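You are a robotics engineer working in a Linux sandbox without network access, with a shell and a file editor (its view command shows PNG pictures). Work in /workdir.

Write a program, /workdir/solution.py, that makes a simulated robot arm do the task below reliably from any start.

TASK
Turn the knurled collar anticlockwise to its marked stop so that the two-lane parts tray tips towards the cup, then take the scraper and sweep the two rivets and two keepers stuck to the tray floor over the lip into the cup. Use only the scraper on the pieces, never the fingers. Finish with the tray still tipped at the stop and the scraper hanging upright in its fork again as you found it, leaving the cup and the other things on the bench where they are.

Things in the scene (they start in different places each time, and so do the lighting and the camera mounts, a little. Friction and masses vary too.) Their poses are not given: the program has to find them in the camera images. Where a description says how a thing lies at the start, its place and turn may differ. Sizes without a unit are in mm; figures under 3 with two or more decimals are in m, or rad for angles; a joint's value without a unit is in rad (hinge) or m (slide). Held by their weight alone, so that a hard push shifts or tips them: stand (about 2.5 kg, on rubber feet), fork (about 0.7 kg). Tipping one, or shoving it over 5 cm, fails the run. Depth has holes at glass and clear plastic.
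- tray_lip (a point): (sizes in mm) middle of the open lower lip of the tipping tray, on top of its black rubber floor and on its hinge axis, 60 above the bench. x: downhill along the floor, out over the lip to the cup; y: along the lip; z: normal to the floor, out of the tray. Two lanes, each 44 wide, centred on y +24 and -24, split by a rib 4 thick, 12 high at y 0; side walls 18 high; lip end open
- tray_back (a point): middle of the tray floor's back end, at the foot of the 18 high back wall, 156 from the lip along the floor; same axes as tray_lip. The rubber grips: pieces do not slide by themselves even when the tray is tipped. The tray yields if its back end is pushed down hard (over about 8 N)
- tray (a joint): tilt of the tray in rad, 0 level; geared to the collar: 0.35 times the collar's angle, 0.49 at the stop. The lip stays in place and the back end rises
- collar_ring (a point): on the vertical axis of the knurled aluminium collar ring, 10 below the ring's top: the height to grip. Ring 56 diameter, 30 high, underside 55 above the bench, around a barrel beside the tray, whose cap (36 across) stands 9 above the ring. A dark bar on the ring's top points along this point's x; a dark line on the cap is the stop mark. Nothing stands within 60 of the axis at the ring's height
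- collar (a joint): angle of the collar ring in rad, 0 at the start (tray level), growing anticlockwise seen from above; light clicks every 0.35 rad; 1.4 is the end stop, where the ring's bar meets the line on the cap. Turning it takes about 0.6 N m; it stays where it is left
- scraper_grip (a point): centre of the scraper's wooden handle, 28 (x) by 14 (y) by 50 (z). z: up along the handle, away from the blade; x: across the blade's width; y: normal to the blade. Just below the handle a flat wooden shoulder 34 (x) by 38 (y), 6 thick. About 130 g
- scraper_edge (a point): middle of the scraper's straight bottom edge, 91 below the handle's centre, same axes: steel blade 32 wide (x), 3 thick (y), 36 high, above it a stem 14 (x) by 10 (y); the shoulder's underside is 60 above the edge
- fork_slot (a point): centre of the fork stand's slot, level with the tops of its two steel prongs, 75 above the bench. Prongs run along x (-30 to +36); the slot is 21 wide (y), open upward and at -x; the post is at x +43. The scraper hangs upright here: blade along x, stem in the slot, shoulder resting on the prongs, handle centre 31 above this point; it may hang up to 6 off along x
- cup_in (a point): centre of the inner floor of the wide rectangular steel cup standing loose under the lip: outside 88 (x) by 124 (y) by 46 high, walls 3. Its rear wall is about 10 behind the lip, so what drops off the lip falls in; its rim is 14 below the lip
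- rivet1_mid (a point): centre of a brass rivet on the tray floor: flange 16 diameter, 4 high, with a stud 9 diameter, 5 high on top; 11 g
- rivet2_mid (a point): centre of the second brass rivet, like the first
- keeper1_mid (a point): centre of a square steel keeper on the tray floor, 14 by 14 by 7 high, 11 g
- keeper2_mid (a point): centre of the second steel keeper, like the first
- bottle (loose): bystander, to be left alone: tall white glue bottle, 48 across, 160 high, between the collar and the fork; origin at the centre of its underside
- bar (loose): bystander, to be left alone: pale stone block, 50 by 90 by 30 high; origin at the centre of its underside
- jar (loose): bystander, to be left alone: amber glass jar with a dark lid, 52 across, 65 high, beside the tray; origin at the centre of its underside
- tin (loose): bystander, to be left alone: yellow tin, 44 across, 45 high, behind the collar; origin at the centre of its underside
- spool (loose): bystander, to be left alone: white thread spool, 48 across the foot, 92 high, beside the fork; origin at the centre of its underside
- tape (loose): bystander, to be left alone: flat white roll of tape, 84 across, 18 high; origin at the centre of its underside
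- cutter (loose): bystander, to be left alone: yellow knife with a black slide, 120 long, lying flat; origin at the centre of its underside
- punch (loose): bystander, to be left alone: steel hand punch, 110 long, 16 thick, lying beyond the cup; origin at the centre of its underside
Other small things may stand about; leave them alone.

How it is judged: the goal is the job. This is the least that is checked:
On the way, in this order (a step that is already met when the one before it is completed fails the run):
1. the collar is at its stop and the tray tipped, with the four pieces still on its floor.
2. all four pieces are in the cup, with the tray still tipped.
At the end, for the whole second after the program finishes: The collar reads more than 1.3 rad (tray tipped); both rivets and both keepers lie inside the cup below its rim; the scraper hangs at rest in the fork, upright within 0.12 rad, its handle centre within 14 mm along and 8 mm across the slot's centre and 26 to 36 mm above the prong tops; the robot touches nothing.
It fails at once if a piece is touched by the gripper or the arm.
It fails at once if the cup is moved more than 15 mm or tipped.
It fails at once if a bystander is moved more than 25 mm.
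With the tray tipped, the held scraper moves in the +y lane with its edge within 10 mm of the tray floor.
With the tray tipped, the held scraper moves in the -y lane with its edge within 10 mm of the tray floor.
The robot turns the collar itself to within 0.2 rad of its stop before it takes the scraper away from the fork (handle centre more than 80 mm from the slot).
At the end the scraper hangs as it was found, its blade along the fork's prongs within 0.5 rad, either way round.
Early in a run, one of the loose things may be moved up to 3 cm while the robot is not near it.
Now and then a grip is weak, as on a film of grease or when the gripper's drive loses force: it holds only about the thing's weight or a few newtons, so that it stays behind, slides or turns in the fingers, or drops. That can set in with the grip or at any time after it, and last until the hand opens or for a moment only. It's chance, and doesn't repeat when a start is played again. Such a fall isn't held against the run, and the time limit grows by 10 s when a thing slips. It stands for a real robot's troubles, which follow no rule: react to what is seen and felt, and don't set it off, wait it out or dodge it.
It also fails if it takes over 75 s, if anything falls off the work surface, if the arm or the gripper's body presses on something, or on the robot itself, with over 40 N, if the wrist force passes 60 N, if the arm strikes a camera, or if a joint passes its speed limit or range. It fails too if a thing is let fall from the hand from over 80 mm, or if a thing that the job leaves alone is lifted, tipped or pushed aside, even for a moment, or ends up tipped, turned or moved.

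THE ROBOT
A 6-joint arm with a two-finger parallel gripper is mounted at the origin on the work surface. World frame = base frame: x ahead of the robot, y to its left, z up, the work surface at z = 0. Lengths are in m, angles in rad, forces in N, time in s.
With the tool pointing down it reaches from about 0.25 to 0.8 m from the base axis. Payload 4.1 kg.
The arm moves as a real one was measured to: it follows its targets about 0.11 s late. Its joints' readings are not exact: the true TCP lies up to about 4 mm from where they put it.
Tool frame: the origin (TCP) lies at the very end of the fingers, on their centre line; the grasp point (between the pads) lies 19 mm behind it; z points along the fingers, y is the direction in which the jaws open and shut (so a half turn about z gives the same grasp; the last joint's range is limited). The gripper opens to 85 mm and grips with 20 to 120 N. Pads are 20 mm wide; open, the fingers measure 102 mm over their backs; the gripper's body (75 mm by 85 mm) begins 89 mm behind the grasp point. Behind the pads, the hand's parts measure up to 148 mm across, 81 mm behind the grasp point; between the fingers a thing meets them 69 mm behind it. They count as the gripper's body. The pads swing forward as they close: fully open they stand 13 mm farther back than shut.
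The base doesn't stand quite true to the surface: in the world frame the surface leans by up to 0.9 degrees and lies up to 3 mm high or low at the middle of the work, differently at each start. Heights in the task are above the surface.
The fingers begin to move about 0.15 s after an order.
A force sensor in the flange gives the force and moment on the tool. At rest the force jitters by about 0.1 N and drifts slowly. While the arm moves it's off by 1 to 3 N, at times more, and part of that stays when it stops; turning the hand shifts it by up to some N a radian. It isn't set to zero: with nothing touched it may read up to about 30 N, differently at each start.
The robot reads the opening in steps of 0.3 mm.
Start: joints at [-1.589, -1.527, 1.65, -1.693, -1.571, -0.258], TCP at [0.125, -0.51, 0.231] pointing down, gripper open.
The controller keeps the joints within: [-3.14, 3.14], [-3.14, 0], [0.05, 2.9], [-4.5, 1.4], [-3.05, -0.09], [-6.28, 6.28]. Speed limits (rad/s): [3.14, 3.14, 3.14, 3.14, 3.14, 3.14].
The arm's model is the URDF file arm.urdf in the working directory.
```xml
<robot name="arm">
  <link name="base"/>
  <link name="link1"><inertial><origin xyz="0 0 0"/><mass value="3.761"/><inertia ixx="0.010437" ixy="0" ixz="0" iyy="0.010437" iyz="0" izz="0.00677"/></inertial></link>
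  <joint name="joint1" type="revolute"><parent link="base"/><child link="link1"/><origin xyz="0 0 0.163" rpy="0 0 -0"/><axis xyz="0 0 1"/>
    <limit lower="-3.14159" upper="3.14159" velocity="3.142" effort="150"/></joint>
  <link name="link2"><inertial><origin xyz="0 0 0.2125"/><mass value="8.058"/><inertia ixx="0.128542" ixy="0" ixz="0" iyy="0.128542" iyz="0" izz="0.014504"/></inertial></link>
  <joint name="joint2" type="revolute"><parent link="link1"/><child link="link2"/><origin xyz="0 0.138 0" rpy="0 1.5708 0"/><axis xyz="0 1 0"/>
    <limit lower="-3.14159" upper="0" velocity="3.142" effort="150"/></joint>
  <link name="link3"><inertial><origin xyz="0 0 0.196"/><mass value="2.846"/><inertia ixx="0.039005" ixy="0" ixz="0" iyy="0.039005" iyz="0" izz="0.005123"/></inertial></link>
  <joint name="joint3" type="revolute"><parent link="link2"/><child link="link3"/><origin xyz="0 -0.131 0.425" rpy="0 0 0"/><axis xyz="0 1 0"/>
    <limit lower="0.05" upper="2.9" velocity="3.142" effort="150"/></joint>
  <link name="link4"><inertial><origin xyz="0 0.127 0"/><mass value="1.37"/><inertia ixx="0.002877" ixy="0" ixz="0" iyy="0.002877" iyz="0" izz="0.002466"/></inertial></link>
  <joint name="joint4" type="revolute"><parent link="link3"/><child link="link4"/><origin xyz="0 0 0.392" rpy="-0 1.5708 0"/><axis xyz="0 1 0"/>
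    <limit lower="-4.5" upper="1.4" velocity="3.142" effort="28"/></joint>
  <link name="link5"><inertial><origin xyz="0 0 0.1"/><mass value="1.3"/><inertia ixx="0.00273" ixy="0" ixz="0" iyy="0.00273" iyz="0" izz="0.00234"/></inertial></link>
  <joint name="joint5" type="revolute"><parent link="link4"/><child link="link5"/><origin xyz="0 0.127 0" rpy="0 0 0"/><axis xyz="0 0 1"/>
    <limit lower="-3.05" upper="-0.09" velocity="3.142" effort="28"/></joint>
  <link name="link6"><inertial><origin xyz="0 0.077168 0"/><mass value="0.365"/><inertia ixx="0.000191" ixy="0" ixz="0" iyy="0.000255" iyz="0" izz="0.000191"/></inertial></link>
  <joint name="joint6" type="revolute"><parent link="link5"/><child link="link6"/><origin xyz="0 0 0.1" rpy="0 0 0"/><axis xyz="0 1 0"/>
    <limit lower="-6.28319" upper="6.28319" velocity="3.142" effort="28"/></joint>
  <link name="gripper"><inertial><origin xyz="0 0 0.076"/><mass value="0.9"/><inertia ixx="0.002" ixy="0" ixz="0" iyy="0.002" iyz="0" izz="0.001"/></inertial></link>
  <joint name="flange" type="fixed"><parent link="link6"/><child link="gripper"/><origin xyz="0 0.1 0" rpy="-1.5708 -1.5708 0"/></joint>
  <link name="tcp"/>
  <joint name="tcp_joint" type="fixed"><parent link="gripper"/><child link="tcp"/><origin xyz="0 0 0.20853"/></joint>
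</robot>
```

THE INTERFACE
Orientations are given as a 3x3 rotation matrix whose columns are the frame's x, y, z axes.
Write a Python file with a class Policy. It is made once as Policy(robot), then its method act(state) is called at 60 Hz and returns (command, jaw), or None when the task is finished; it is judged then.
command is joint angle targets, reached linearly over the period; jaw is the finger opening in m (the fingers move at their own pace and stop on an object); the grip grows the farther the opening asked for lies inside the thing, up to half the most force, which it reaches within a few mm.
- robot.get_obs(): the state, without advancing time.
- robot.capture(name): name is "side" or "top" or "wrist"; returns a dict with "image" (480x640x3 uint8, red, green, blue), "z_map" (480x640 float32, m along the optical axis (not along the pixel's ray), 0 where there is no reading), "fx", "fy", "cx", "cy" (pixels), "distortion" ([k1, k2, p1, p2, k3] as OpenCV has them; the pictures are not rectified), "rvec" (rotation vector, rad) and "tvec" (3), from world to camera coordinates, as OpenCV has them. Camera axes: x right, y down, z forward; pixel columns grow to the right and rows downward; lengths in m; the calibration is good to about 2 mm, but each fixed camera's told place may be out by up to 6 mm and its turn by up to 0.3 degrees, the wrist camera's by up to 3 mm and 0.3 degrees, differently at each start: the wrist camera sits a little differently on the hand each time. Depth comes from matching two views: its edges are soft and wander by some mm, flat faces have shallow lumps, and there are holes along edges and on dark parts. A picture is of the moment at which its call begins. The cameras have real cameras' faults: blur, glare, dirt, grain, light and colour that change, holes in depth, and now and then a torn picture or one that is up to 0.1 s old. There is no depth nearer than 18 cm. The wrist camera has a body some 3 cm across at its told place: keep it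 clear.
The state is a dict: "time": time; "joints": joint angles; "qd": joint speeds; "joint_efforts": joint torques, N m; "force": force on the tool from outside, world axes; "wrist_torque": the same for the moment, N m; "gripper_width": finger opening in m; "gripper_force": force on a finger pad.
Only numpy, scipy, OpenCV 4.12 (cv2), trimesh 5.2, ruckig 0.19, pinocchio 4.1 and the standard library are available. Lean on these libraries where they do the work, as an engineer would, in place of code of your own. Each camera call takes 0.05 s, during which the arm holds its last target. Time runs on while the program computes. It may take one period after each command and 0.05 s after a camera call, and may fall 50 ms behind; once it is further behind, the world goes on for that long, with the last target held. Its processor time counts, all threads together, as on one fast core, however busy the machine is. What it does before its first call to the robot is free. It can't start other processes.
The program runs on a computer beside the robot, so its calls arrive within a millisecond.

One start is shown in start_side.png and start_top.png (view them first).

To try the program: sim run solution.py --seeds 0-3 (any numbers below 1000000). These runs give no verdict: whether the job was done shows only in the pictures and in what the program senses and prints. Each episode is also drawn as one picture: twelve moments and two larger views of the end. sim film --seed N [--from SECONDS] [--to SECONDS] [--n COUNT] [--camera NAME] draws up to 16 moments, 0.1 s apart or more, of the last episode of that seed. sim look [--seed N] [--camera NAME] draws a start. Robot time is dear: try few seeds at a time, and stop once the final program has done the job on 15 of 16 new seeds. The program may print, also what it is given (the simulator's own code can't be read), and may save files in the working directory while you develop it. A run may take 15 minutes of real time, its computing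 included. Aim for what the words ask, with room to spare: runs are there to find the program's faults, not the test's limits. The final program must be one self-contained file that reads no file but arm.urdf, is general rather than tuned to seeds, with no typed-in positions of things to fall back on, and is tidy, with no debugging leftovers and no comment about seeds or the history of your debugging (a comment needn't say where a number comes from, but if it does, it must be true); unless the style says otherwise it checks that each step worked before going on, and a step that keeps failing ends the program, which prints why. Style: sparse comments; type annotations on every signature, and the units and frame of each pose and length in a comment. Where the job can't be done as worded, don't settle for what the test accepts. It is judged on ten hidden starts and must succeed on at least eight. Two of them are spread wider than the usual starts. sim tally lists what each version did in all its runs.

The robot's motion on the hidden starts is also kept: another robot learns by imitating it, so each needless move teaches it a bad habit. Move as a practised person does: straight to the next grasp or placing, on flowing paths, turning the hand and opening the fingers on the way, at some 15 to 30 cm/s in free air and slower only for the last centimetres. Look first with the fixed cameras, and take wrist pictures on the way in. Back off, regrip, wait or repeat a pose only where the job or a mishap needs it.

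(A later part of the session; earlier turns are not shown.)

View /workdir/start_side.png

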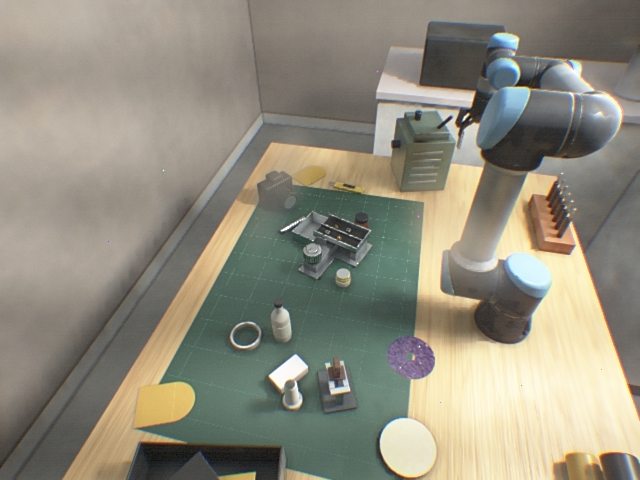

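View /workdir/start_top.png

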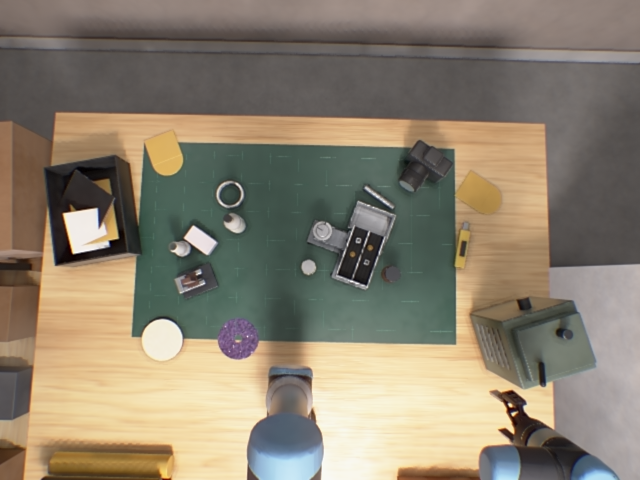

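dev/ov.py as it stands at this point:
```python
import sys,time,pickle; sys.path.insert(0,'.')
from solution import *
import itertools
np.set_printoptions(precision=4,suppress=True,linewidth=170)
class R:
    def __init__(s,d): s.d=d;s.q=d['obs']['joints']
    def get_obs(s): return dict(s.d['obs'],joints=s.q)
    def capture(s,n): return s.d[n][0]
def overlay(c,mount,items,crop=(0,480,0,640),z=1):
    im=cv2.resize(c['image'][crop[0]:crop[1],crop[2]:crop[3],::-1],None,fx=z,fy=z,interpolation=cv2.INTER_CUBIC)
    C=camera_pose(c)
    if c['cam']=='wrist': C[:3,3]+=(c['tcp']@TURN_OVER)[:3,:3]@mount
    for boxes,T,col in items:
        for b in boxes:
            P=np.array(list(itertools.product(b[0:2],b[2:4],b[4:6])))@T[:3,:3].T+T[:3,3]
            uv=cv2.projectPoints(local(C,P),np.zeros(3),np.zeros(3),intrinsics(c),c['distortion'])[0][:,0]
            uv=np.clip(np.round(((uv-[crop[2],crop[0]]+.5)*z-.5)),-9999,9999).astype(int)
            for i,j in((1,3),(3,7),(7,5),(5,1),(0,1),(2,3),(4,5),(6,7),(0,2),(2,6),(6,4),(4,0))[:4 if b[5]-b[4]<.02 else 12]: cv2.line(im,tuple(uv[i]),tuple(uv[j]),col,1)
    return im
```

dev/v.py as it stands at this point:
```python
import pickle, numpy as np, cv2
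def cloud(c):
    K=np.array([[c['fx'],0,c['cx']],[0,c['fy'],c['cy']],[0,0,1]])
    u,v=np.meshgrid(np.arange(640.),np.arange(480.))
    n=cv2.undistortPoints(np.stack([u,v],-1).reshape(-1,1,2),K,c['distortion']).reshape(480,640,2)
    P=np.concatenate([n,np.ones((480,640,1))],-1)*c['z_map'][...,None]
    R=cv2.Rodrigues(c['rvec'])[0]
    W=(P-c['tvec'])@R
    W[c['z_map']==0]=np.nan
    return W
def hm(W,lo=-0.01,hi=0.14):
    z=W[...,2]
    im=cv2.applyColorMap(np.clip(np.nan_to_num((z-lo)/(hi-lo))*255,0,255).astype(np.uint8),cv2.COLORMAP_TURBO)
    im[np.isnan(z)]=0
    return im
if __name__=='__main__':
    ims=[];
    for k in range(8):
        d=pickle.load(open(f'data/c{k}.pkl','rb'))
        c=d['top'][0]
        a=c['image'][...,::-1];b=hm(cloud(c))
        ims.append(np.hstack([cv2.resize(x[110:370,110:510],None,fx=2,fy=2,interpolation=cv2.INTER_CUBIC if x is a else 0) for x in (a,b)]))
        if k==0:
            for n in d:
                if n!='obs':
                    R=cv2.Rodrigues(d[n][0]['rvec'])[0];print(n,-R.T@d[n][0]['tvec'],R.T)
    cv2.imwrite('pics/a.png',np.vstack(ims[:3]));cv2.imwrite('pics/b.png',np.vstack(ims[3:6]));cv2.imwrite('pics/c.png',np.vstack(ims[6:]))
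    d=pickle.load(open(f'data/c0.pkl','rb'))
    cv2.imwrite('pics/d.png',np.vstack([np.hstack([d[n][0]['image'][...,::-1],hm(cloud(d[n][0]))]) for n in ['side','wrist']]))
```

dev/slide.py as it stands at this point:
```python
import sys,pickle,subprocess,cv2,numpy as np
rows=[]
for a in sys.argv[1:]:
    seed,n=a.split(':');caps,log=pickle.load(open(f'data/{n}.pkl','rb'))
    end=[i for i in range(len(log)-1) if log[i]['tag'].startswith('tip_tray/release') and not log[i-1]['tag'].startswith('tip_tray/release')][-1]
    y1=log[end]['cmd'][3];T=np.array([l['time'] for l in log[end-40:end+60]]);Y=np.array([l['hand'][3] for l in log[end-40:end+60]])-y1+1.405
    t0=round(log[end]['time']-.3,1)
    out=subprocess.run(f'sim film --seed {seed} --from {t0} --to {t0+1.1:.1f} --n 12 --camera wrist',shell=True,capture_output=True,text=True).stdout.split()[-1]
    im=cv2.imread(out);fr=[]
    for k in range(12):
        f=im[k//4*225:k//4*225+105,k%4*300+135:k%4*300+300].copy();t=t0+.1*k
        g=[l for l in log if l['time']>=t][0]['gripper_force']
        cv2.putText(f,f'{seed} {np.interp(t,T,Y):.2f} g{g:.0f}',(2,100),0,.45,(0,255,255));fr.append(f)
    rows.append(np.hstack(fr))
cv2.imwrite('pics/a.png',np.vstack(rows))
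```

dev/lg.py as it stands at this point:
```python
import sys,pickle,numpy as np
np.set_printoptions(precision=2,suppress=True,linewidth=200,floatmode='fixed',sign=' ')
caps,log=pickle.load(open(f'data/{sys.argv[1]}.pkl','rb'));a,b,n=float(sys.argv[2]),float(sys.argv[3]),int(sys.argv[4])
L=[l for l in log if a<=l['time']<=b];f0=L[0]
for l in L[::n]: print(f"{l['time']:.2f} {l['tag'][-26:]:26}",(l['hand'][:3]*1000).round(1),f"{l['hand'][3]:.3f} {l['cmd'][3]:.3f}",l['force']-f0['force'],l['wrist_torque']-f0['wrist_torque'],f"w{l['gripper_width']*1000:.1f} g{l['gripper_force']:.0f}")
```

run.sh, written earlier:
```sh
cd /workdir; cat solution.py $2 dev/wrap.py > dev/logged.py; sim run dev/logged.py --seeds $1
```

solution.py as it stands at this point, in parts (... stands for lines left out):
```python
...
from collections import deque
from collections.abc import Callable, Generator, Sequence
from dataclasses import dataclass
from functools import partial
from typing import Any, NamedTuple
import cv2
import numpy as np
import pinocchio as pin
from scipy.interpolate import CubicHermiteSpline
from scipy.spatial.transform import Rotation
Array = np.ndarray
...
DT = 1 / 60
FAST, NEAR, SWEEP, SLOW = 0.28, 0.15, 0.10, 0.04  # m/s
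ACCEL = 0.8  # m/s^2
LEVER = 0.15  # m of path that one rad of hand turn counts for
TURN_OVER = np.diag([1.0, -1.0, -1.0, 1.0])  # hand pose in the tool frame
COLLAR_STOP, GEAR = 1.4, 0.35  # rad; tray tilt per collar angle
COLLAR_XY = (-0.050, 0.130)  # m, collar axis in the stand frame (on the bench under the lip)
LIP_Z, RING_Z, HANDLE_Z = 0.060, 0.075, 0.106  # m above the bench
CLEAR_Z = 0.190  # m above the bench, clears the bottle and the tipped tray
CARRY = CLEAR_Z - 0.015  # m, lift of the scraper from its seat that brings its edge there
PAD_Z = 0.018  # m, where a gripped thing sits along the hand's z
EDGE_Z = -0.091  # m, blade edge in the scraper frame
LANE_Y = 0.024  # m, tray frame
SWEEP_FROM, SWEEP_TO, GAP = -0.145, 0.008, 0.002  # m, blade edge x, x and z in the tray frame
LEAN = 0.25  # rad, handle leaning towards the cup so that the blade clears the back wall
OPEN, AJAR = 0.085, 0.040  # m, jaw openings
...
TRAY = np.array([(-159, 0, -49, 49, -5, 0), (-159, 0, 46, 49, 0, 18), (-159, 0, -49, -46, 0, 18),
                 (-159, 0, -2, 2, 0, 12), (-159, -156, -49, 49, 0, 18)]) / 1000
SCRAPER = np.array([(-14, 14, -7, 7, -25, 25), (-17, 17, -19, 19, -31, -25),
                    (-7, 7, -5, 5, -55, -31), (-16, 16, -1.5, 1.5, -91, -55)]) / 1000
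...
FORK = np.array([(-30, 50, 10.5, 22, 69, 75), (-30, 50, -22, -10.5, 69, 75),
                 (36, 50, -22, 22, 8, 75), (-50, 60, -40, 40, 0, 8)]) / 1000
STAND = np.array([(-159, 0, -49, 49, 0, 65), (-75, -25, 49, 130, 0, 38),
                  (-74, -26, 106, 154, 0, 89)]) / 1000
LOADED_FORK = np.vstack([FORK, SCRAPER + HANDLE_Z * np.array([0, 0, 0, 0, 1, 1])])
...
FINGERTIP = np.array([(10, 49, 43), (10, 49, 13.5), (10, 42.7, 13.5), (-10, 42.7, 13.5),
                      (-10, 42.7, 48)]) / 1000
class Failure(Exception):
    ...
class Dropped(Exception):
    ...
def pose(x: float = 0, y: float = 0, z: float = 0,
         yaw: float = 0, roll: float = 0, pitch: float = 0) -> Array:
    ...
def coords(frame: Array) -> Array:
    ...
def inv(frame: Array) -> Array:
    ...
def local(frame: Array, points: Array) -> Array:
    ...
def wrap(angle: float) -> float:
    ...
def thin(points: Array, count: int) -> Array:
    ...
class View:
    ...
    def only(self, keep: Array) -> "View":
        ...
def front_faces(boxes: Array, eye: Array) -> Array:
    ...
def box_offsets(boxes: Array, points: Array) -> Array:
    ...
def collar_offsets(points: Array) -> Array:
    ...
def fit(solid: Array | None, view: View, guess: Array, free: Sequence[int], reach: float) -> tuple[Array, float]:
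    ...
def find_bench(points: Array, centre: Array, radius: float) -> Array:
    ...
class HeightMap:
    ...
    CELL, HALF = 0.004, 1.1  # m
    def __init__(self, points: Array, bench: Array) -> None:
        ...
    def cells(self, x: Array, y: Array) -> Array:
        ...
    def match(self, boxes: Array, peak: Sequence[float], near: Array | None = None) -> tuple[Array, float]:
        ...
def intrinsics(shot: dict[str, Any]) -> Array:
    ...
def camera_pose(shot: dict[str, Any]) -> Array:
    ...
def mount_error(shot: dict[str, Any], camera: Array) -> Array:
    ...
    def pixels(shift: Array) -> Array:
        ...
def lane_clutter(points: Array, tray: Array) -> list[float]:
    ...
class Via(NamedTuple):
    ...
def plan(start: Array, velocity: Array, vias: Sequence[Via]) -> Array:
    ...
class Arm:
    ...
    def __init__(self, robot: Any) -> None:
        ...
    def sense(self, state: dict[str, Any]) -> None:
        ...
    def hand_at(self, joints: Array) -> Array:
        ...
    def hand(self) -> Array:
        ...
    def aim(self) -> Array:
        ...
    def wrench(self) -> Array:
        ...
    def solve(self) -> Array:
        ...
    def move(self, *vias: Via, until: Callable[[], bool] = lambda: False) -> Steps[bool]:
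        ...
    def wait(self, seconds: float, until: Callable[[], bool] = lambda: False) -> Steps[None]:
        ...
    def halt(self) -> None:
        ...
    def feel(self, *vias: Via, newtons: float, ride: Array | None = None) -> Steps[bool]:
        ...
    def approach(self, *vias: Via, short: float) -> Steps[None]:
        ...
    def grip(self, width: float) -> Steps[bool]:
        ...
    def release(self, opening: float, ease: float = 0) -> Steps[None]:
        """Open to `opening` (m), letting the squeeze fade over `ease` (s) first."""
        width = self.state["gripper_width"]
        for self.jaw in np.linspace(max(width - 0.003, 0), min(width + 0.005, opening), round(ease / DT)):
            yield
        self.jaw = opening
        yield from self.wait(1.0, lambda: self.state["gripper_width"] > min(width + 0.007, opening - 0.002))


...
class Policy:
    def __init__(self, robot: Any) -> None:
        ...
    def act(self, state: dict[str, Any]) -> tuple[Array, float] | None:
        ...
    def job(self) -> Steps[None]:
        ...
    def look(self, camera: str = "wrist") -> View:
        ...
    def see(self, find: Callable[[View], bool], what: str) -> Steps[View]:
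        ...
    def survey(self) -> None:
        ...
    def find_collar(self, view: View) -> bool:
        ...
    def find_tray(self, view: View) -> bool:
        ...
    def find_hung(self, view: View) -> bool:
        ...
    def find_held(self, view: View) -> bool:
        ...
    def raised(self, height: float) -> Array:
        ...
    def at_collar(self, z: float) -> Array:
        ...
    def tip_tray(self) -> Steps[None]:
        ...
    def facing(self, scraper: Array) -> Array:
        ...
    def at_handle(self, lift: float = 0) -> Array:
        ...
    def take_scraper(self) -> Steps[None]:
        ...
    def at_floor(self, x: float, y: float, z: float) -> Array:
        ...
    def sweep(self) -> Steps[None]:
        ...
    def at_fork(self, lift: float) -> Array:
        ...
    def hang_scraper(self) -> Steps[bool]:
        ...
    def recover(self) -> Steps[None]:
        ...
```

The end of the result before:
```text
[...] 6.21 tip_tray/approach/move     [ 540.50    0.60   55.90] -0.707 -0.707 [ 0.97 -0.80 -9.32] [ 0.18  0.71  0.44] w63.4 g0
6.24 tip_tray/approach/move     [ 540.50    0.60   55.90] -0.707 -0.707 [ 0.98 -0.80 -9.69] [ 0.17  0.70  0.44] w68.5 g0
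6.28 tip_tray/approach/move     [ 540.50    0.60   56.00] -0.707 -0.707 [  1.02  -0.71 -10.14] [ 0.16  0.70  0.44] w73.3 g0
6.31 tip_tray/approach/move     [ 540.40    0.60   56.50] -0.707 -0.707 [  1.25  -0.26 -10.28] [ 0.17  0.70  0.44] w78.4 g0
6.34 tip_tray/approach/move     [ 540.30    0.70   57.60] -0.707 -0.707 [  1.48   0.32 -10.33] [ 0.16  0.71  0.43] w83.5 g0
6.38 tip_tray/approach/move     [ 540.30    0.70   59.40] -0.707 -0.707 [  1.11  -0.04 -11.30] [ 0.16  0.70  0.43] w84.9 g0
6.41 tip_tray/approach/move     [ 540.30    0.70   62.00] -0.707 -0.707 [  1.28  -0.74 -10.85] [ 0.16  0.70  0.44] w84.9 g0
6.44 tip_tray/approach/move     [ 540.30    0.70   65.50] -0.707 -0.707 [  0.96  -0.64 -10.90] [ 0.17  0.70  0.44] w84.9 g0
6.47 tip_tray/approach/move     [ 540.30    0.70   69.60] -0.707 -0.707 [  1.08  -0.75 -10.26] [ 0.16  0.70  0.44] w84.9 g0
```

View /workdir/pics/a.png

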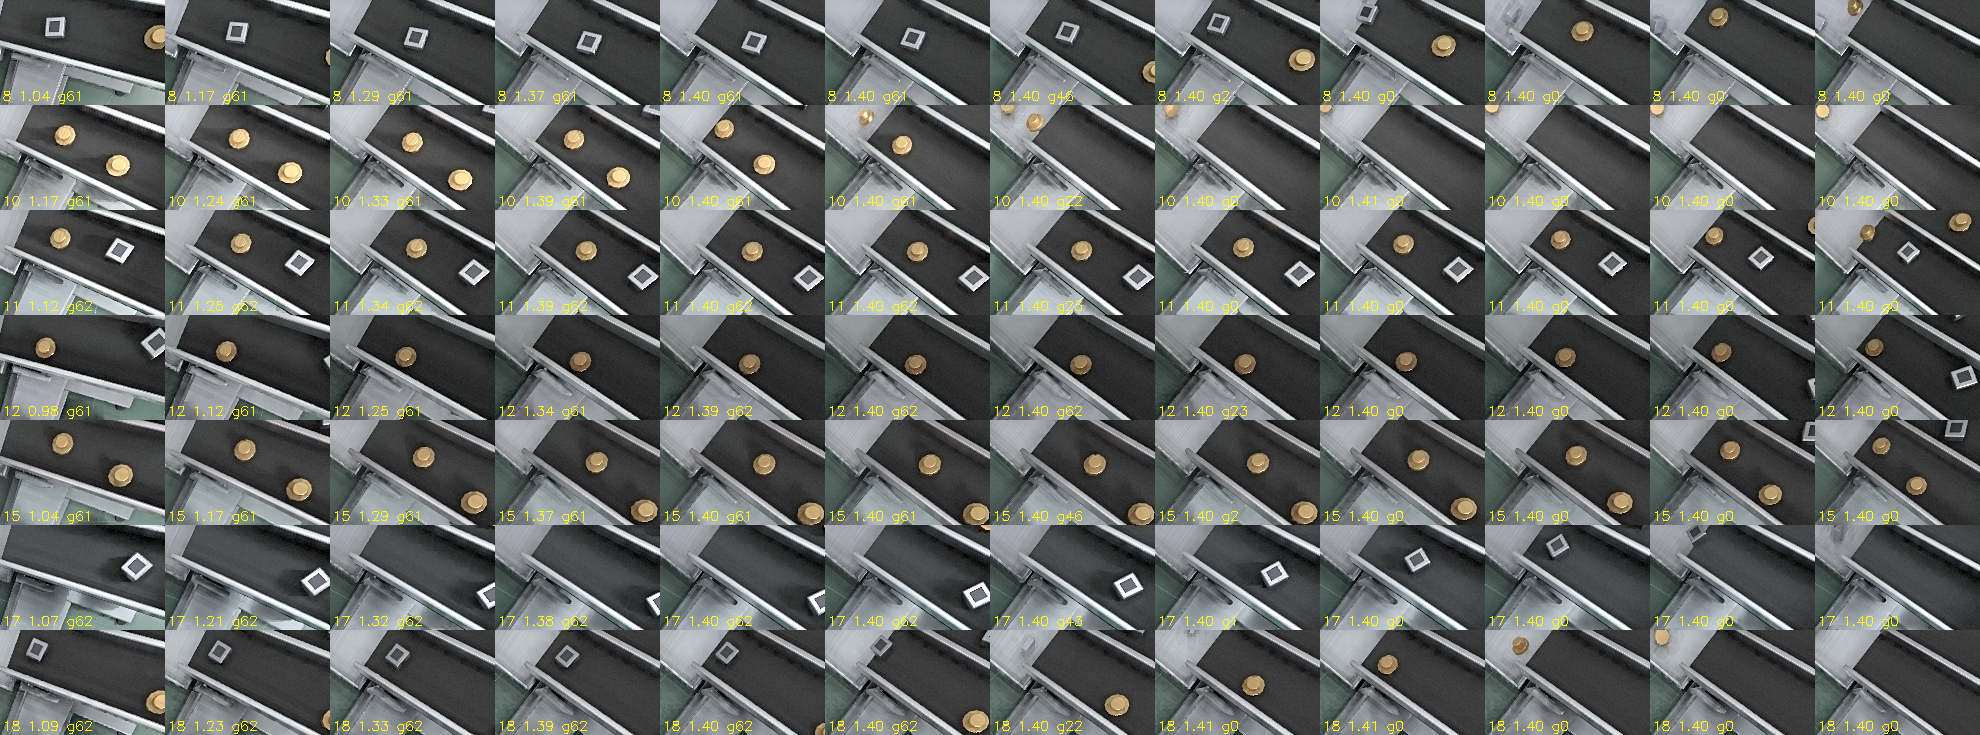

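```bash
cd /workdir; cat > dev/t5.py <<'E'
from ov import *
from v import cloud
import glob
for f in sorted(glob.glob('data/r*.pkl')):
    caps,log=pickle.load(open(f,'rb'));out=[]
    for c in (caps[4],caps[5],caps[7]):
        P=cloud(c).reshape(-1,3);P=P[np.isfinite(P[:,2])]+(c['tcp']@TURN_OVER)[:3,:3]@c['mount'];v=View(P,camera_pose(c)[:3,3],None)
        T,sh=fit(TRAY,v,caps[7]['stand']@pose(z=.06,pitch=0 if c is caps[4] else .49),range(6),.012)
        x,y,z=local(T,P).T;m=(z>.003)&(z<.011)&(abs(abs(y)-.024)<.018)&(x>-.152)&(x<0)
        g=(np.histogram2d(x[m],y[m],(160,100),((-.16,0),(-.05,.05)))[0]>0).astype(np.uint8)
        g=cv2.morphologyEx(cv2.morphologyEx(g,cv2.MORPH_CLOSE,np.ones((3,3))),cv2.MORPH_OPEN,np.ones((5,5)))
        n,l,st,ce=cv2.connectedComponentsWithStats(g);out.append([(int(ce[i,1]-160),int(st[i,1]-160),int(ce[i,0]-50)) for i in range(1,n)][:2])
    print(f,out)
E
python dev/t5.py
python - <<'E'
s=open('/workdir/solution.py').read()
s=s.replace("np.linspace(max(width - 0.003, 0), min(width + 0.005, opening), round(ease / DT))","np.linspace(width, width + 0.005, round(ease / DT))").replace("ease=0.3","ease=0.5")
open('/workdir/solution.py','w').write(s)
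E
cat > dev/x3.py <<'E'

class Policy(Policy):
    def job(self):
        self.survey()
        yield from self.tip_tray()
        yield from self.arm.move(Via(self.raised(.2),NEAR))
        yield from self.arm.wait(1)
        print('LEFT',lane_clutter(self.look().points,self.tray))
E
bash dev/run.sh 11,12,15 dev/x3.py | grep 'seed\|LEFT\|log\|grip'
```

```text
data/r04393.pkl [[(-102, -110, 22), (-76, -83, -24)], [], []]
data/r07849.pkl [[(-115, -123, 13), (-77, -86, -28)], [(-2, -4, 13)], []]
data/r08645.pkl [[(-117, -124, 26), (-115, -122, -20)], [(-117, -125, 26), (-115, -123, -21)], [(-114, -123, -21), (-47, -55, 20)]]
data/r11405.pkl [[(-105, -113, -23), (-92, -100, 23)], [(-106, -113, -23), (-92, -100, 23)], [(-106, -113, -23), (-92, -100, 22)]]
data/r15038.pkl [[(-97, -105, -26), (-90, -98, 23)], [], []]
data/r15555.pkl [[(-107, -114, 19), (-82, -90, -31)], [(-107, -114, 19), (-82, -91, -31)], [(-82, -91, -30), (-50, -57, 26)]]
data/r18674.pkl [[(-119, -127, 17), (-103, -112, -31)], [], []]
data/r19230.pkl [[(-118, -126, 22), (-72, -79, 15)], [(-118, -125, 22), (-71, -79, 15)], [(-116, -122, 22), (-71, -77, 15)]]
data/r29125.pkl [[(-119, -126, 30), (-89, -97, -23)], [], []]
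data/r30980.pkl [[(-96, -104, -25), (-81, -89, 17)], [(-4, -7, -20)], []]
data/r33644.pkl [[(-104, -111, 27), (-60, -68, -30)], [(-119, -127, -26), (-103, -111, 27)], []]
data/r43957.pkl [[(-117, -125, 27), (-54, -61, -16)], [(-117, -125, 27), (-54, -62, -16)], [(-138, -146, -27), (-54, -61, -16)]]
data/r60010.pkl [[(-89, -97, 15), (-58, -65, 17)], [(-91, -99, 15), (-58, -65, 17)], [(-133, -140, -24), (-57, -63, 17)]]
data/r61447.pkl [[(-90, -97, 18), (-83, -91, -34)], [], []]
data/r65092.pkl [[(-119, -128, 18), (-100, -108, -25)], [(-119, -127, 18), (-101, -108, -25)], [(-100, -107, -25), (-48, -56, -24)]]
data/r81241.pkl [[(-112, -119, 28), (-94, -102, -25)], [(-86, -94, 28), (-72, -79, -21)], []]
data/r83490.pkl [[(-97, -106, 23), (-95, -102, -21)], [(-97, -105, 23), (-95, -103, -21)], [(-95, -102, -21), (-49, -56, 24)]]
data/r89164.pkl [[(-96, -104, -25), (-87, -94, 19)], [(-96, -104, -25), (-86, -94, 18)], [(-96, -103, -24), (-42, -49, 22)]]
data/r91465.pkl [[(-98, -106, 31), (-91, -100, -19)], [(-3, -7, 31)], []]
seed 11: ran (10.11 s, 0.11 s of it while the program computed)
    LEFT []
    log r25403 mount [ 1.7 -0.5 -0.6] stand [ 0.64 -0.22 -0.34] fork [0.39 0.46 1.26]
seed 12: ran (10.72 s, 0.09 s of it while the program computed)
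    LEFT []
    log r06058 mount [-1.4 -1.6 -3. ] stand [ 0.65  0.03 -0.23] fork [0.59 0.4  1.26]
seed 15: ran (9.94 s, 0.09 s of it while the program computed)
    LEFT []
    log r09138 mount [-0.6 -4.  -3. ] stand [ 0.56 -0.2  -0.33] fork [0.36 0.31 1.86]
seed 11 drawn, picture: /workdir/pics/film_36_11.png
seed 12 drawn, picture: /workdir/pics/film_36_12.png
seed 15 drawn, picture: /workdir/pics/film_36_15.png
```

```bash
cd /workdir; sed -i 's/t0=round(log\[end\]\[.time.\]-.3,1)/t0=round(log[end]["time"]+.1,1)/; s/end+60/end+90/g' dev/slide.py; python dev/slide.py 11:r25403 12:r06058 15:r09138; python dev/lg.py r06058 6.2 7.4 1 | cut -c1-30,66-200;  python dev/lg.py r09138 5.8 6.6 1 | cut -c1-30,66-200
```

View /workdir/pics/a.png

```text
6.21 tip_tray/move            -1.168 [ 0.00  0.00  0.00] [ 0.00  0.00  0.00] w52.5 g61
6.22 tip_tray/move            -1.155 [-0.20 -0.20 -0.33] [-0.00 -0.07  0.03] w52.5 g61
6.24 tip_tray/move            -1.144 [ 0.23 -0.17 -0.05] [ 0.00 -0.11  0.03] w52.5 g61
6.26 tip_tray/move            -1.134 [ 0.31 -0.20 -0.27] [-0.00 -0.15  0.05] w52.5 g61
6.28 tip_tray/move            -1.126 [ 0.38 -0.52 -0.69] [ 0.03 -0.20  0.07] w52.5 g61
6.29 tip_tray/move            -1.119 [ 0.34 -0.32 -0.51] [ 0.02 -0.22  0.08] w52.5 g61
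6.31 tip_tray/move            -1.114 [ 1.18 -0.92 -1.16] [ 0.03 -0.25  0.09] w52.5 g61
6.33 tip_tray/move            -1.110 [ 1.27 -1.26 -1.36] [ 0.03 -0.29  0.09] w52.5 g61
6.34 tip_tray/move            -1.108 [ 1.70 -0.59 -1.17] [ 0.02 -0.31  0.12] w52.5 g61
6.36 tip_tray/move            -1.107 [ 2.21 -0.81 -1.18] [ 0.04 -0.32  0.11] w52.5 g61
6.38 tip_tray/move            -1.107 [ 2.22 -0.76 -1.66] [ 0.04 -0.35  0.12] w52.5 g61
6.39 tip_tray/release         -1.107 [ 2.39 -0.91 -1.26] [ 0.01 -0.40  0.11] w52.5 g62
6.41 tip_tray/release         -1.107 [ 2.47 -1.05 -1.63] [ 0.01 -0.38  0.09] w52.5 g61
6.42 tip_tray/release         -1.107 [ 2.24 -1.13 -1.58] [ 0.00 -0.36  0.06] w52.5 g62
6.44 tip_tray/release         -1.107 [ 2.09 -1.26 -1.59] [ 0.01 -0.37  0.06] w52.5 g62
6.46 tip_tray/release         -1.107 [ 2.50 -0.95 -1.56] [ 0.02 -0.36  0.04] w52.5 g62
6.47 tip_tray/release         -1.107 [ 2.76 -0.71 -1.13] [ 0.02 -0.37  0.05] w52.5 g62
6.49 tip_tray/release         -1.107 [ 2.36 -0.93 -1.31] [ 0.02 -0.37  0.04] w52.5 g62
6.51 tip_tray/release         -1.107 [ 1.98 -1.11 -1.44] [ 0.02 -0.36  0.04] w52.5 g62
6.53 tip_tray/release         -1.107 [ 2.04 -0.87 -1.18] [ 0.02 -0.37  0.02] w52.5 g62
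6.54 tip_tray/release         -1.107 [ 2.03 -0.95 -1.18] [ 0.02 -0.37  0.02] w52.5 g62
6.56 tip_tray/release         -1.107 [ 1.92 -0.98 -1.16] [ 0.02 -0.37  0.03] w52.5 g62
6.58 tip_tray/release         -1.107 [ 1.96 -0.94 -1.18] [ 0.04 -0.37  0.02] w52.5 g62
6.59 tip_tray/release         -1.107 [ 1.81 -0.94 -1.20] [ 0.02 -0.37  0.01] w52.5 g62
6.61 tip_tray/release         -1.107 [ 3.52 -0.55 -5.26] [ 0.08 -0.80  0.03] w52.9 g51
6.62 tip_tray/release         -1.107 [ 4.08 -0.79 -4.84] [ 0.11 -0.96  0.02] w53.2 g46
6.64 tip_tray/release         -1.107 [ 3.98 -0.71 -4.82] [ 0.10 -0.96  0.02] w53.5 g43
6.66 tip_tray/release         -1.107 [ 4.07 -0.61 -5.05] [ 0.11 -1.00  0.01] w53.5 g39
6.67 tip_tray/release         -1.107 [ 4.39 -0.61 -5.55] [ 0.13 -1.07  0.02] w53.9 g36
6.69 tip_tray/release         -1.107 [ 4.64 -0.66 -5.82] [ 0.14 -1.14  0.01] w53.9 g34
6.71 tip_tray/release         -1.107 [ 4.78 -0.71 -6.33] [ 0.15 -1.22  0.02] w54.2 g31
6.72 tip_tray/release         -1.107 [ 5.09 -0.67 -7.06] [ 0.15 -1.29  0.02] w54.2 g28
6.74 tip_tray/release         -1.107 [ 5.36 -0.41 -7.31] [ 0.17 -1.37  0.03] w54.6 g25
6.76 tip_tray/release         -1.107 [ 5.48 -0.43 -7.73] [ 0.17 -1.44  0.03] w54.6 g22
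6.78 tip_tray/release         -1.107 [ 5.82 -0.46 -7.98] [ 0.18 -1.51  0.05] w54.9 g19
6.79 tip_tray/release         -1.107 [ 6.01 -0.19 -8.88] [ 0.19 -1.58  0.05] w54.9 g17
6.81 tip_tray/release         -1.107 [ 6.36 -0.49 -8.95] [ 0.20 -1.65  0.08] w54.9 g14
6.83 tip_tray/release         -1.107 [ 6.37 -0.41 -9.80] [ 0.20 -1.72  0.09] w55.2 g11
6.84 tip_tray/release         -1.107 [  6.89  -0.96 -10.21] [ 0.09 -1.80  0.16] w55.2 g9
6.86 tip_tray/release         -1.107 [  7.04  -0.93 -10.35] [ 0.01 -1.86  0.25] w55.6 g6
6.88 tip_tray/release         -1.107 [  7.28  -0.99 -10.42] [-0.08 -1.85  0.39] w55.6 g4
6.89 tip_tray/release/wait    -1.107 [  6.44  -1.47 -10.25] [-0.16 -1.60  0.44] w55.9 g2
6.91 tip_tray/release/wait    -1.107 [  5.72  -1.31 -10.02] [-0.22 -1.44  0.44] w55.9 g2
6.92 tip_tray/release/wait    -1.107 [  5.46  -1.68 -10.06] [-0.29 -1.31  0.43] w56.3 g2
6.94 tip_tray/release/wait    -1.107 [ 5.03 -2.00 -9.96] [-0.35 -1.19  0.43] w56.3 g1
6.96 tip_tray/release/wait    -1.107 [ 4.68 -1.98 -9.94] [-0.41 -1.04  0.43] w56.6 g1
6.97 tip_tray/release/wait    -1.107 [ 4.07 -2.20 -9.85] [-0.44 -0.89  0.44] w56.6 g1
6.99 tip_tray/release/wait    -1.107 [ 3.58 -2.02 -9.24] [-0.44 -0.72  0.45] w56.9 g1
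7.01 tip_tray/release/wait    -1.107 [ 2.88 -2.09 -8.84] [-0.42 -0.53  0.47] w56.9 g0
7.03 tip_tray/release/wait    -1.107 [ 2.08 -2.02 -8.17] [-0.40 -0.35  0.47] w57.3 g0
7.04 tip_tray/release/wait    -1.107 [ 2.24 -1.93 -8.56] [-0.39 -0.34  0.46] w57.3 g0
7.06 tip_tray/release/wait    -1.107 [ 2.19 -2.11 -8.35] [-0.39 -0.32  0.47] w59.0 g0
7.08 tip_tray/approach/move   -1.107 [ 2.10 -2.01 -8.19] [-0.40 -0.32  0.47] w61.0 g0
7.09 tip_tray/approach/move   -1.107 [ 2.24 -2.00 -8.02] [-0.39 -0.33  0.46] w63.4 g0
7.11 tip_tray/approach/move   -1.107 [ 2.10 -1.98 -8.20] [-0.39 -0.33  0.47] w65.8 g0
7.12 tip_tray/approach/move   -1.107 [ 2.11 -1.90 -8.02] [-0.39 -0.33  0.46] w68.5 g0
7.14 tip_tray/approach/move   -1.107 [ 1.91 -2.09 -8.21] [-0.40 -0.33  0.46] w70.9 g0
7.16 tip_tray/approach/move   -1.107 [ 1.77 -2.08 -8.66] [-0.39 -0.32  0.47] w73.3 g0
7.17 tip_tray/approach/move   -1.107 [ 1.68 -2.21 -8.73] [-0.39 -0.32  0.47] w76.0 g0
7.19 tip_tray/approach/move   -1.107 [ 1.71 -2.13 -8.35] [-0.39 -0.33  0.47] w78.4 g0
7.21 tip_tray/approach/move   -1.107 [ 1.48 -2.12 -8.70] [-0.39 -0.33  0.46] w80.8 g0
7.22 tip_tray/approach/move   -1.107 [ 1.48 -2.13 -9.06] [-0.40 -0.34  0.47] w83.5 g0
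7.24 tip_tray/approach/move   -1.107 [ 1.45 -2.34 -9.01] [-0.39 -0.33  0.46] w84.6 g0
7.26 tip_tray/approach/move   -1.107 [ 1.04 -2.35 -9.58] [-0.40 -0.33  0.47] w84.9 g0
7.28 tip_tray/approach/move   -1.107 [ 1.29 -2.37 -9.94] [-0.39 -0.33  0.46] w84.9 g0
7.29 tip_tray/approach/move   -1.107 [ 1.13 -2.34 -9.95] [-0.38 -0.33  0.46] w84.9 g0
7.31 tip_tray/approach/move   -1.107 [ 1.33 -2.64 -9.86] [-0.38 -0.33  0.46] w84.9 g0
7.33 tip_tray/approach/move   -1.107 [ 1.74 -2.97 -9.56] [-0.38 -0.34  0.45] w84.9 g0
7.34 tip_tray/approach/move   -1.107 [ 2.30 -2.93 -9.41] [-0.40 -0.34  0.45] w84.9 g0
7.36 tip_tray/approach/move   -1.107 [ 1.50 -2.46 -8.78] [-0.40 -0.33  0.47] w84.9 g0
7.38 tip_tray/approach/move   -1.107 [ 1.66 -2.22 -8.97] [-0.39 -0.33  0.46] w84.9 g0
7.39 tip_tray/approach/move   -1.107 [ 1.95 -2.75 -8.44] [-0.39 -0.32  0.47] w84.9 g0
5.81 tip_tray/release         207 [ 0.00  0.00  0.00] [ 0.00  0.00  0.00] w52.5 g61
5.83 tip_tray/release         207 [ 1.42 -0.65 -4.69] [-0.17 -0.49  0.01] w52.9 g51
5.84 tip_tray/release         207 [ 2.05 -0.62 -4.87] [-0.20 -0.67  0.01] w53.2 g46
5.86 tip_tray/release         207 [ 2.31 -0.70 -5.03] [-0.22 -0.70  0.01] w53.5 g42
5.88 tip_tray/release         207 [ 2.48 -0.55 -5.46] [-0.23 -0.76 -0.01] w53.5 g39
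5.89 tip_tray/release         207 [ 2.76 -0.70 -5.80] [-0.24 -0.84  0.01] w53.9 g36
5.91 tip_tray/release         207 [ 3.05 -0.99 -6.51] [-0.26 -0.93 -0.01] w53.9 g33
5.92 tip_tray/release         207 [ 3.40 -1.29 -7.22] [-0.28 -1.01  0.00] w54.2 g31
5.94 tip_tray/release         207 [ 3.48 -1.18 -7.77] [-0.30 -1.11 -0.00] w54.2 g28
5.96 tip_tray/release         207 [ 4.04 -1.08 -8.63] [-0.35 -1.19 -0.00] w54.6 g25
5.97 tip_tray/release         207 [ 4.15 -1.26 -9.09] [-0.37 -1.29  0.01] w54.6 g22
5.99 tip_tray/release         207 [ 4.59 -1.10 -9.60] [-0.40 -1.38  0.03] w54.9 g19
6.01 tip_tray/release         207 [  4.90  -1.23 -10.44] [-0.42 -1.48  0.04] w54.9 g17
6.03 tip_tray/release         207 [  4.97  -1.11 -10.75] [-0.46 -1.56  0.05] w55.2 g14
6.04 tip_tray/release         207 [  5.37  -1.22 -11.60] [-0.48 -1.65  0.06] w55.2 g11
6.06 tip_tray/release         207 [  5.38  -1.46 -12.05] [-0.51 -1.74  0.07] w55.2 g9
6.08 tip_tray/release         207 [  6.02  -2.04 -13.21] [-0.68 -1.91  0.16] w55.6 g6
6.09 tip_tray/release         207 [  6.46  -2.27 -14.08] [-0.79 -2.06  0.27] w55.6 g4
6.11 tip_tray/release/wait    207 [  6.54  -2.62 -13.99] [-0.79 -2.12  0.38] w55.9 g1
6.12 tip_tray/release/wait    207 [  5.68  -2.15 -13.69] [-0.70 -1.83  0.42] w55.9 g1
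6.14 tip_tray/release/wait    207 [  4.75  -1.80 -12.76] [-0.67 -1.62  0.44] w56.3 g0
6.16 tip_tray/release/wait    207 [  4.00  -1.77 -12.29] [-0.61 -1.44  0.45] w56.3 g0
6.17 tip_tray/release/wait    207 [  3.67  -1.65 -12.11] [-0.59 -1.34  0.47] w56.6 g0
6.19 tip_tray/release/wait    207 [  3.81  -1.71 -12.26] [-0.59 -1.34  0.47] w56.6 g0
6.21 tip_tray/release/wait    207 [  3.92  -1.47 -11.97] [-0.59 -1.34  0.47] w56.9 g0
6.22 tip_tray/release/wait    207 [  3.75  -1.64 -12.17] [-0.58 -1.35  0.46] w56.9 g0
6.24 tip_tray/release/wait    207 [  3.69  -1.60 -11.86] [-0.58 -1.35  0.47] w57.3 g0
6.26 tip_tray/release/wait    207 [  3.87  -1.52 -11.97] [-0.58 -1.34  0.46] w57.3 g0
6.28 tip_tray/release/wait    207 [  3.95  -1.71 -11.98] [-0.59 -1.34  0.46] w59.0 g0
6.29 tip_tray/approach/move   207 [  3.83  -1.56 -11.80] [-0.59 -1.34  0.47] w61.0 g0
6.31 tip_tray/approach/move   207 [  3.92  -1.58 -11.71] [-0.59 -1.35  0.46] w63.4 g0
6.33 tip_tray/approach/move   207 [  3.73  -1.63 -11.87] [-0.59 -1.34  0.47] w65.8 g0
6.34 tip_tray/approach/move   207 [  3.80  -1.51 -12.12] [-0.58 -1.33  0.47] w68.5 g0
6.36 tip_tray/approach/move   207 [  3.89  -1.55 -12.16] [-0.59 -1.34  0.46] w70.9 g0
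6.38 tip_tray/approach/move   207 [  3.72  -1.70 -12.11] [-0.59 -1.34  0.47] w73.3 g0
6.39 tip_tray/approach/move   207 [  3.87  -1.93 -12.71] [-0.58 -1.33  0.47] w76.0 g0
6.41 tip_tray/approach/move   207 [  4.08  -1.78 -12.81] [-0.59 -1.33  0.47] w78.4 g0
6.42 tip_tray/approach/move   207 [  3.91  -1.81 -12.67] [-0.59 -1.33  0.46] w80.8 g0
6.44 tip_tray/approach/move   207 [  3.58  -1.79 -12.92] [-0.59 -1.33  0.47] w83.5 g0
6.46 tip_tray/approach/move   207 [  4.04  -2.02 -13.51] [-0.58 -1.33  0.46] w84.6 g0
6.47 tip_tray/approach/move   207 [  4.45  -1.95 -13.92] [-0.57 -1.33  0.47] w84.9 g0
6.49 tip_tray/approach/move   207 [  3.91  -2.08 -14.05] [-0.59 -1.31  0.47] w84.9 g0
6.51 tip_tray/approach/move   207 [  4.17  -1.96 -14.25] [-0.57 -1.32  0.45] w84.9 g0
6.53 tip_tray/approach/move   207 [  4.32  -1.60 -13.97] [-0.57 -1.33  0.46] w84.9 g0
6.54 tip_tray/approach/move   207 [  3.75  -1.31 -13.59] [-0.58 -1.32  0.46] w84.9 g0
6.56 tip_tray/approach/move   207 [  3.31  -0.92 -13.40] [-0.58 -1.31  0.46] w84.9 g0
6.58 tip_tray/approach/move   207 [  2.96  -1.26 -13.37] [-0.57 -1.33  0.46] w84.9 g0
6.59 tip_tray/approach/move   207 [  3.72  -1.59 -12.77] [-0.58 -1.33  0.46] w84.9 g0
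```

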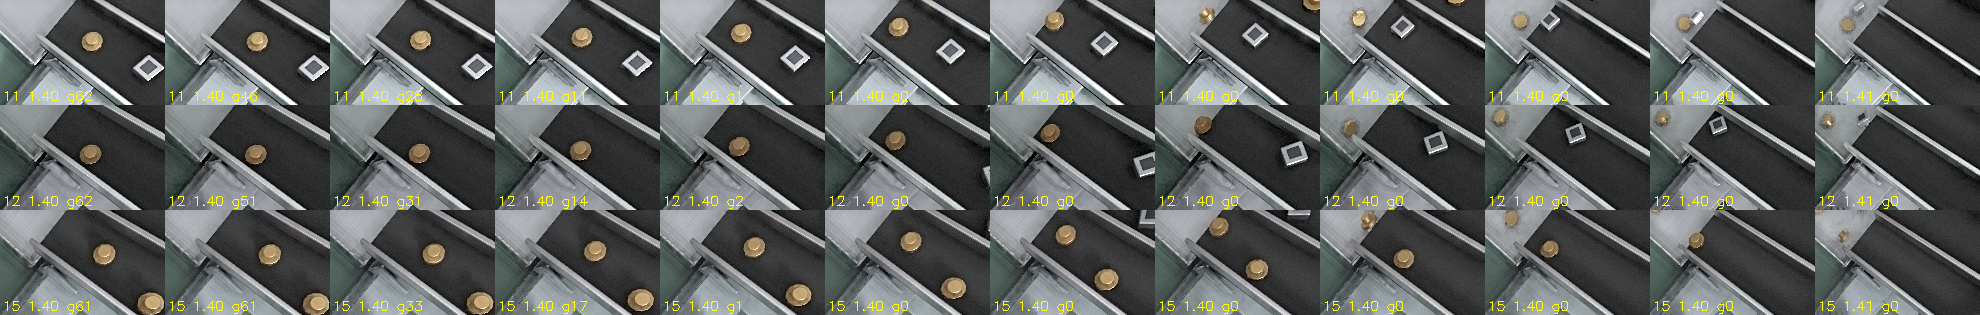

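```bash
cd /workdir; sed -i 's/np.linspace(width, width + 0.005, round(ease \/ DT))/np.linspace(width - 0.002, width + 0.0045, round(ease \/ DT))/; s/ease=0.5/ease=0.7/' solution.py; bash dev/run.sh 11,12,15 dev/x3.py | grep 'seed\|LEFT\|log\|grip' > /tmp/o; cat /tmp/o; n=($(grep -o 'r[0-9]\{5\}' /tmp/o)); python dev/slide.py 11:${n[0]} 12:${n[1]} 15:${n[2]}; python dev/lg.py ${n[2]} 5.7 6.4 1 | cut -c1-30,66-200
```

View /workdir/pics/a.png

```text
seed 11: ran (10.28 s, 0.08 s of it while the program computed)
    LEFT [-0.024, 0.024]
    log r78697 mount [ 1.7 -0.5 -0.6] stand [ 0.64 -0.22 -0.34] fork [0.39 0.46 1.26]
seed 12: ran (10.92 s, 0.08 s of it while the program computed)
    LEFT []
    log r19151 mount [-1.4 -1.6 -3. ] stand [ 0.65  0.03 -0.23] fork [0.59 0.4  1.26]
seed 15: ran (10.12 s, 0.07 s of it while the program computed)
    LEFT []
    log r90024 mount [-0.6 -4.  -3. ] stand [ 0.56 -0.2  -0.33] fork [0.36 0.31 1.86]
seed 11 drawn, picture: /workdir/pics/film_39_11.png
seed 12 drawn, picture: /workdir/pics/film_39_12.png
seed 15 drawn, picture: /workdir/pics/film_39_15.png
5.71 tip_tray/release         207 [ 0.00  0.00  0.00] [ 0.00  0.00  0.00] w52.5 g61
5.72 tip_tray/release         207 [-0.15  0.32 -0.58] [-0.01  0.01 -0.02] w52.5 g61
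5.74 tip_tray/release         207 [-0.13  0.39 -0.38] [ 0.01  0.01 -0.01] w52.5 g61
5.76 tip_tray/release         207 [-0.20  0.28 -0.35] [ 0.01  0.01 -0.01] w52.5 g61
5.78 tip_tray/release         207 [-0.07  0.27 -0.25] [ 0.00  0.01 -0.04] w52.5 g61
5.79 tip_tray/release         207 [-0.12  0.41 -0.40] [ 0.01  0.01 -0.06] w52.5 g61
5.81 tip_tray/release         207 [-0.30  0.18 -0.31] [ 0.01  0.01 -0.06] w52.5 g61
5.83 tip_tray/release         207 [-0.30  0.06 -0.43] [ 0.01  0.00 -0.07] w52.5 g61
5.84 tip_tray/release         207 [-0.25  0.27 -0.41] [ 0.01  0.02 -0.08] w52.5 g61
5.86 tip_tray/release         207 [-0.19  0.17 -0.35] [ 0.01  0.01 -0.09] w52.5 g61
5.88 tip_tray/release         207 [-0.29  0.36 -0.35] [ 0.02  0.01 -0.08] w52.5 g61
5.89 tip_tray/release         207 [-0.26  0.28 -0.16] [ 0.03  0.01 -0.10] w52.5 g61
5.91 tip_tray/release         207 [-0.24  0.14 -0.20] [ 0.02  0.02 -0.09] w52.5 g61
5.92 tip_tray/release         207 [-0.21 -0.05 -0.25] [ 0.03  0.00 -0.10] w52.5 g61
5.94 tip_tray/release         207 [-0.36  0.13 -0.15] [ 0.02  0.01 -0.11] w52.5 g61
5.96 tip_tray/release         207 [ 0.19  0.18 -1.44] [-0.02 -0.10 -0.08] w52.5 g59
5.97 tip_tray/release         207 [ 0.38 -0.03 -2.03] [-0.06 -0.22 -0.07] w52.9 g56
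5.99 tip_tray/release         207 [ 0.83  0.11 -2.56] [-0.08 -0.32 -0.06] w52.9 g53
6.01 tip_tray/release         207 [ 1.15 -0.04 -3.31] [-0.11 -0.40 -0.05] w52.9 g50
6.03 tip_tray/release         207 [ 1.17  0.11 -3.55] [-0.13 -0.48 -0.04] w53.2 g48
6.04 tip_tray/release         207 [ 1.54  0.02 -4.36] [-0.16 -0.56 -0.04] w53.2 g45
6.06 tip_tray/release         207 [ 1.55 -0.20 -4.72] [-0.18 -0.65 -0.05] w53.5 g42
6.08 tip_tray/release         207 [ 1.93 -0.21 -5.54] [-0.21 -0.72 -0.03] w53.5 g39
6.09 tip_tray/release         207 [ 2.17 -0.33 -6.09] [-0.23 -0.81 -0.03] w53.9 g37
6.11 tip_tray/release         207 [ 2.46 -0.69 -6.43] [-0.26 -0.89 -0.02] w53.9 g34
6.12 tip_tray/release         207 [ 2.94 -0.68 -7.46] [-0.29 -0.98 -0.02] w53.9 g31
6.14 tip_tray/release         207 [ 3.10 -0.53 -7.76] [-0.30 -1.07 -0.01] w54.2 g29
6.16 tip_tray/release         207 [ 3.27 -0.68 -8.29] [-0.34 -1.14  0.00] w54.2 g26
6.17 tip_tray/release         207 [ 3.58 -0.76 -8.89] [-0.37 -1.22  0.01] w54.6 g24
6.19 tip_tray/release         207 [ 3.96 -0.89 -9.55] [-0.39 -1.31  0.02] w54.6 g21
6.21 tip_tray/release         207 [ 4.32 -0.73 -9.87] [-0.41 -1.39  0.01] w54.9 g19
6.22 tip_tray/release         207 [  4.43  -0.98 -10.62] [-0.43 -1.47  0.04] w54.9 g16
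6.24 tip_tray/release         207 [  4.68  -1.07 -10.88] [-0.46 -1.55  0.03] w55.2 g14
6.26 tip_tray/release         207 [  5.11  -1.02 -11.54] [-0.49 -1.63  0.04] w55.2 g11
6.28 tip_tray/release         207 [  5.44  -1.32 -12.15] [-0.52 -1.72  0.07] w55.2 g9
6.29 tip_tray/release/wait    207 [  5.51  -1.30 -12.59] [-0.55 -1.80  0.08] w55.6 g6
6.31 tip_tray/release/wait    207 [  6.01  -1.76 -13.19] [-0.69 -1.91  0.18] w55.6 g4
6.33 tip_tray/release/wait    207 [  5.93  -1.70 -13.62] [-0.69 -1.95  0.30] w55.9 g2
6.34 tip_tray/release/wait    207 [  5.30  -1.11 -13.04] [-0.54 -1.77  0.37] w55.9 g1
6.36 tip_tray/release/wait    207 [  4.42  -0.90 -12.38] [-0.46 -1.51  0.40] w56.3 g0
6.38 tip_tray/release/wait    207 [  3.68  -0.92 -11.89] [-0.40 -1.34  0.41] w56.3 g0
6.39 tip_tray/release/wait    207 [  3.47  -0.88 -12.22] [-0.38 -1.26  0.42] w56.6 g0
```

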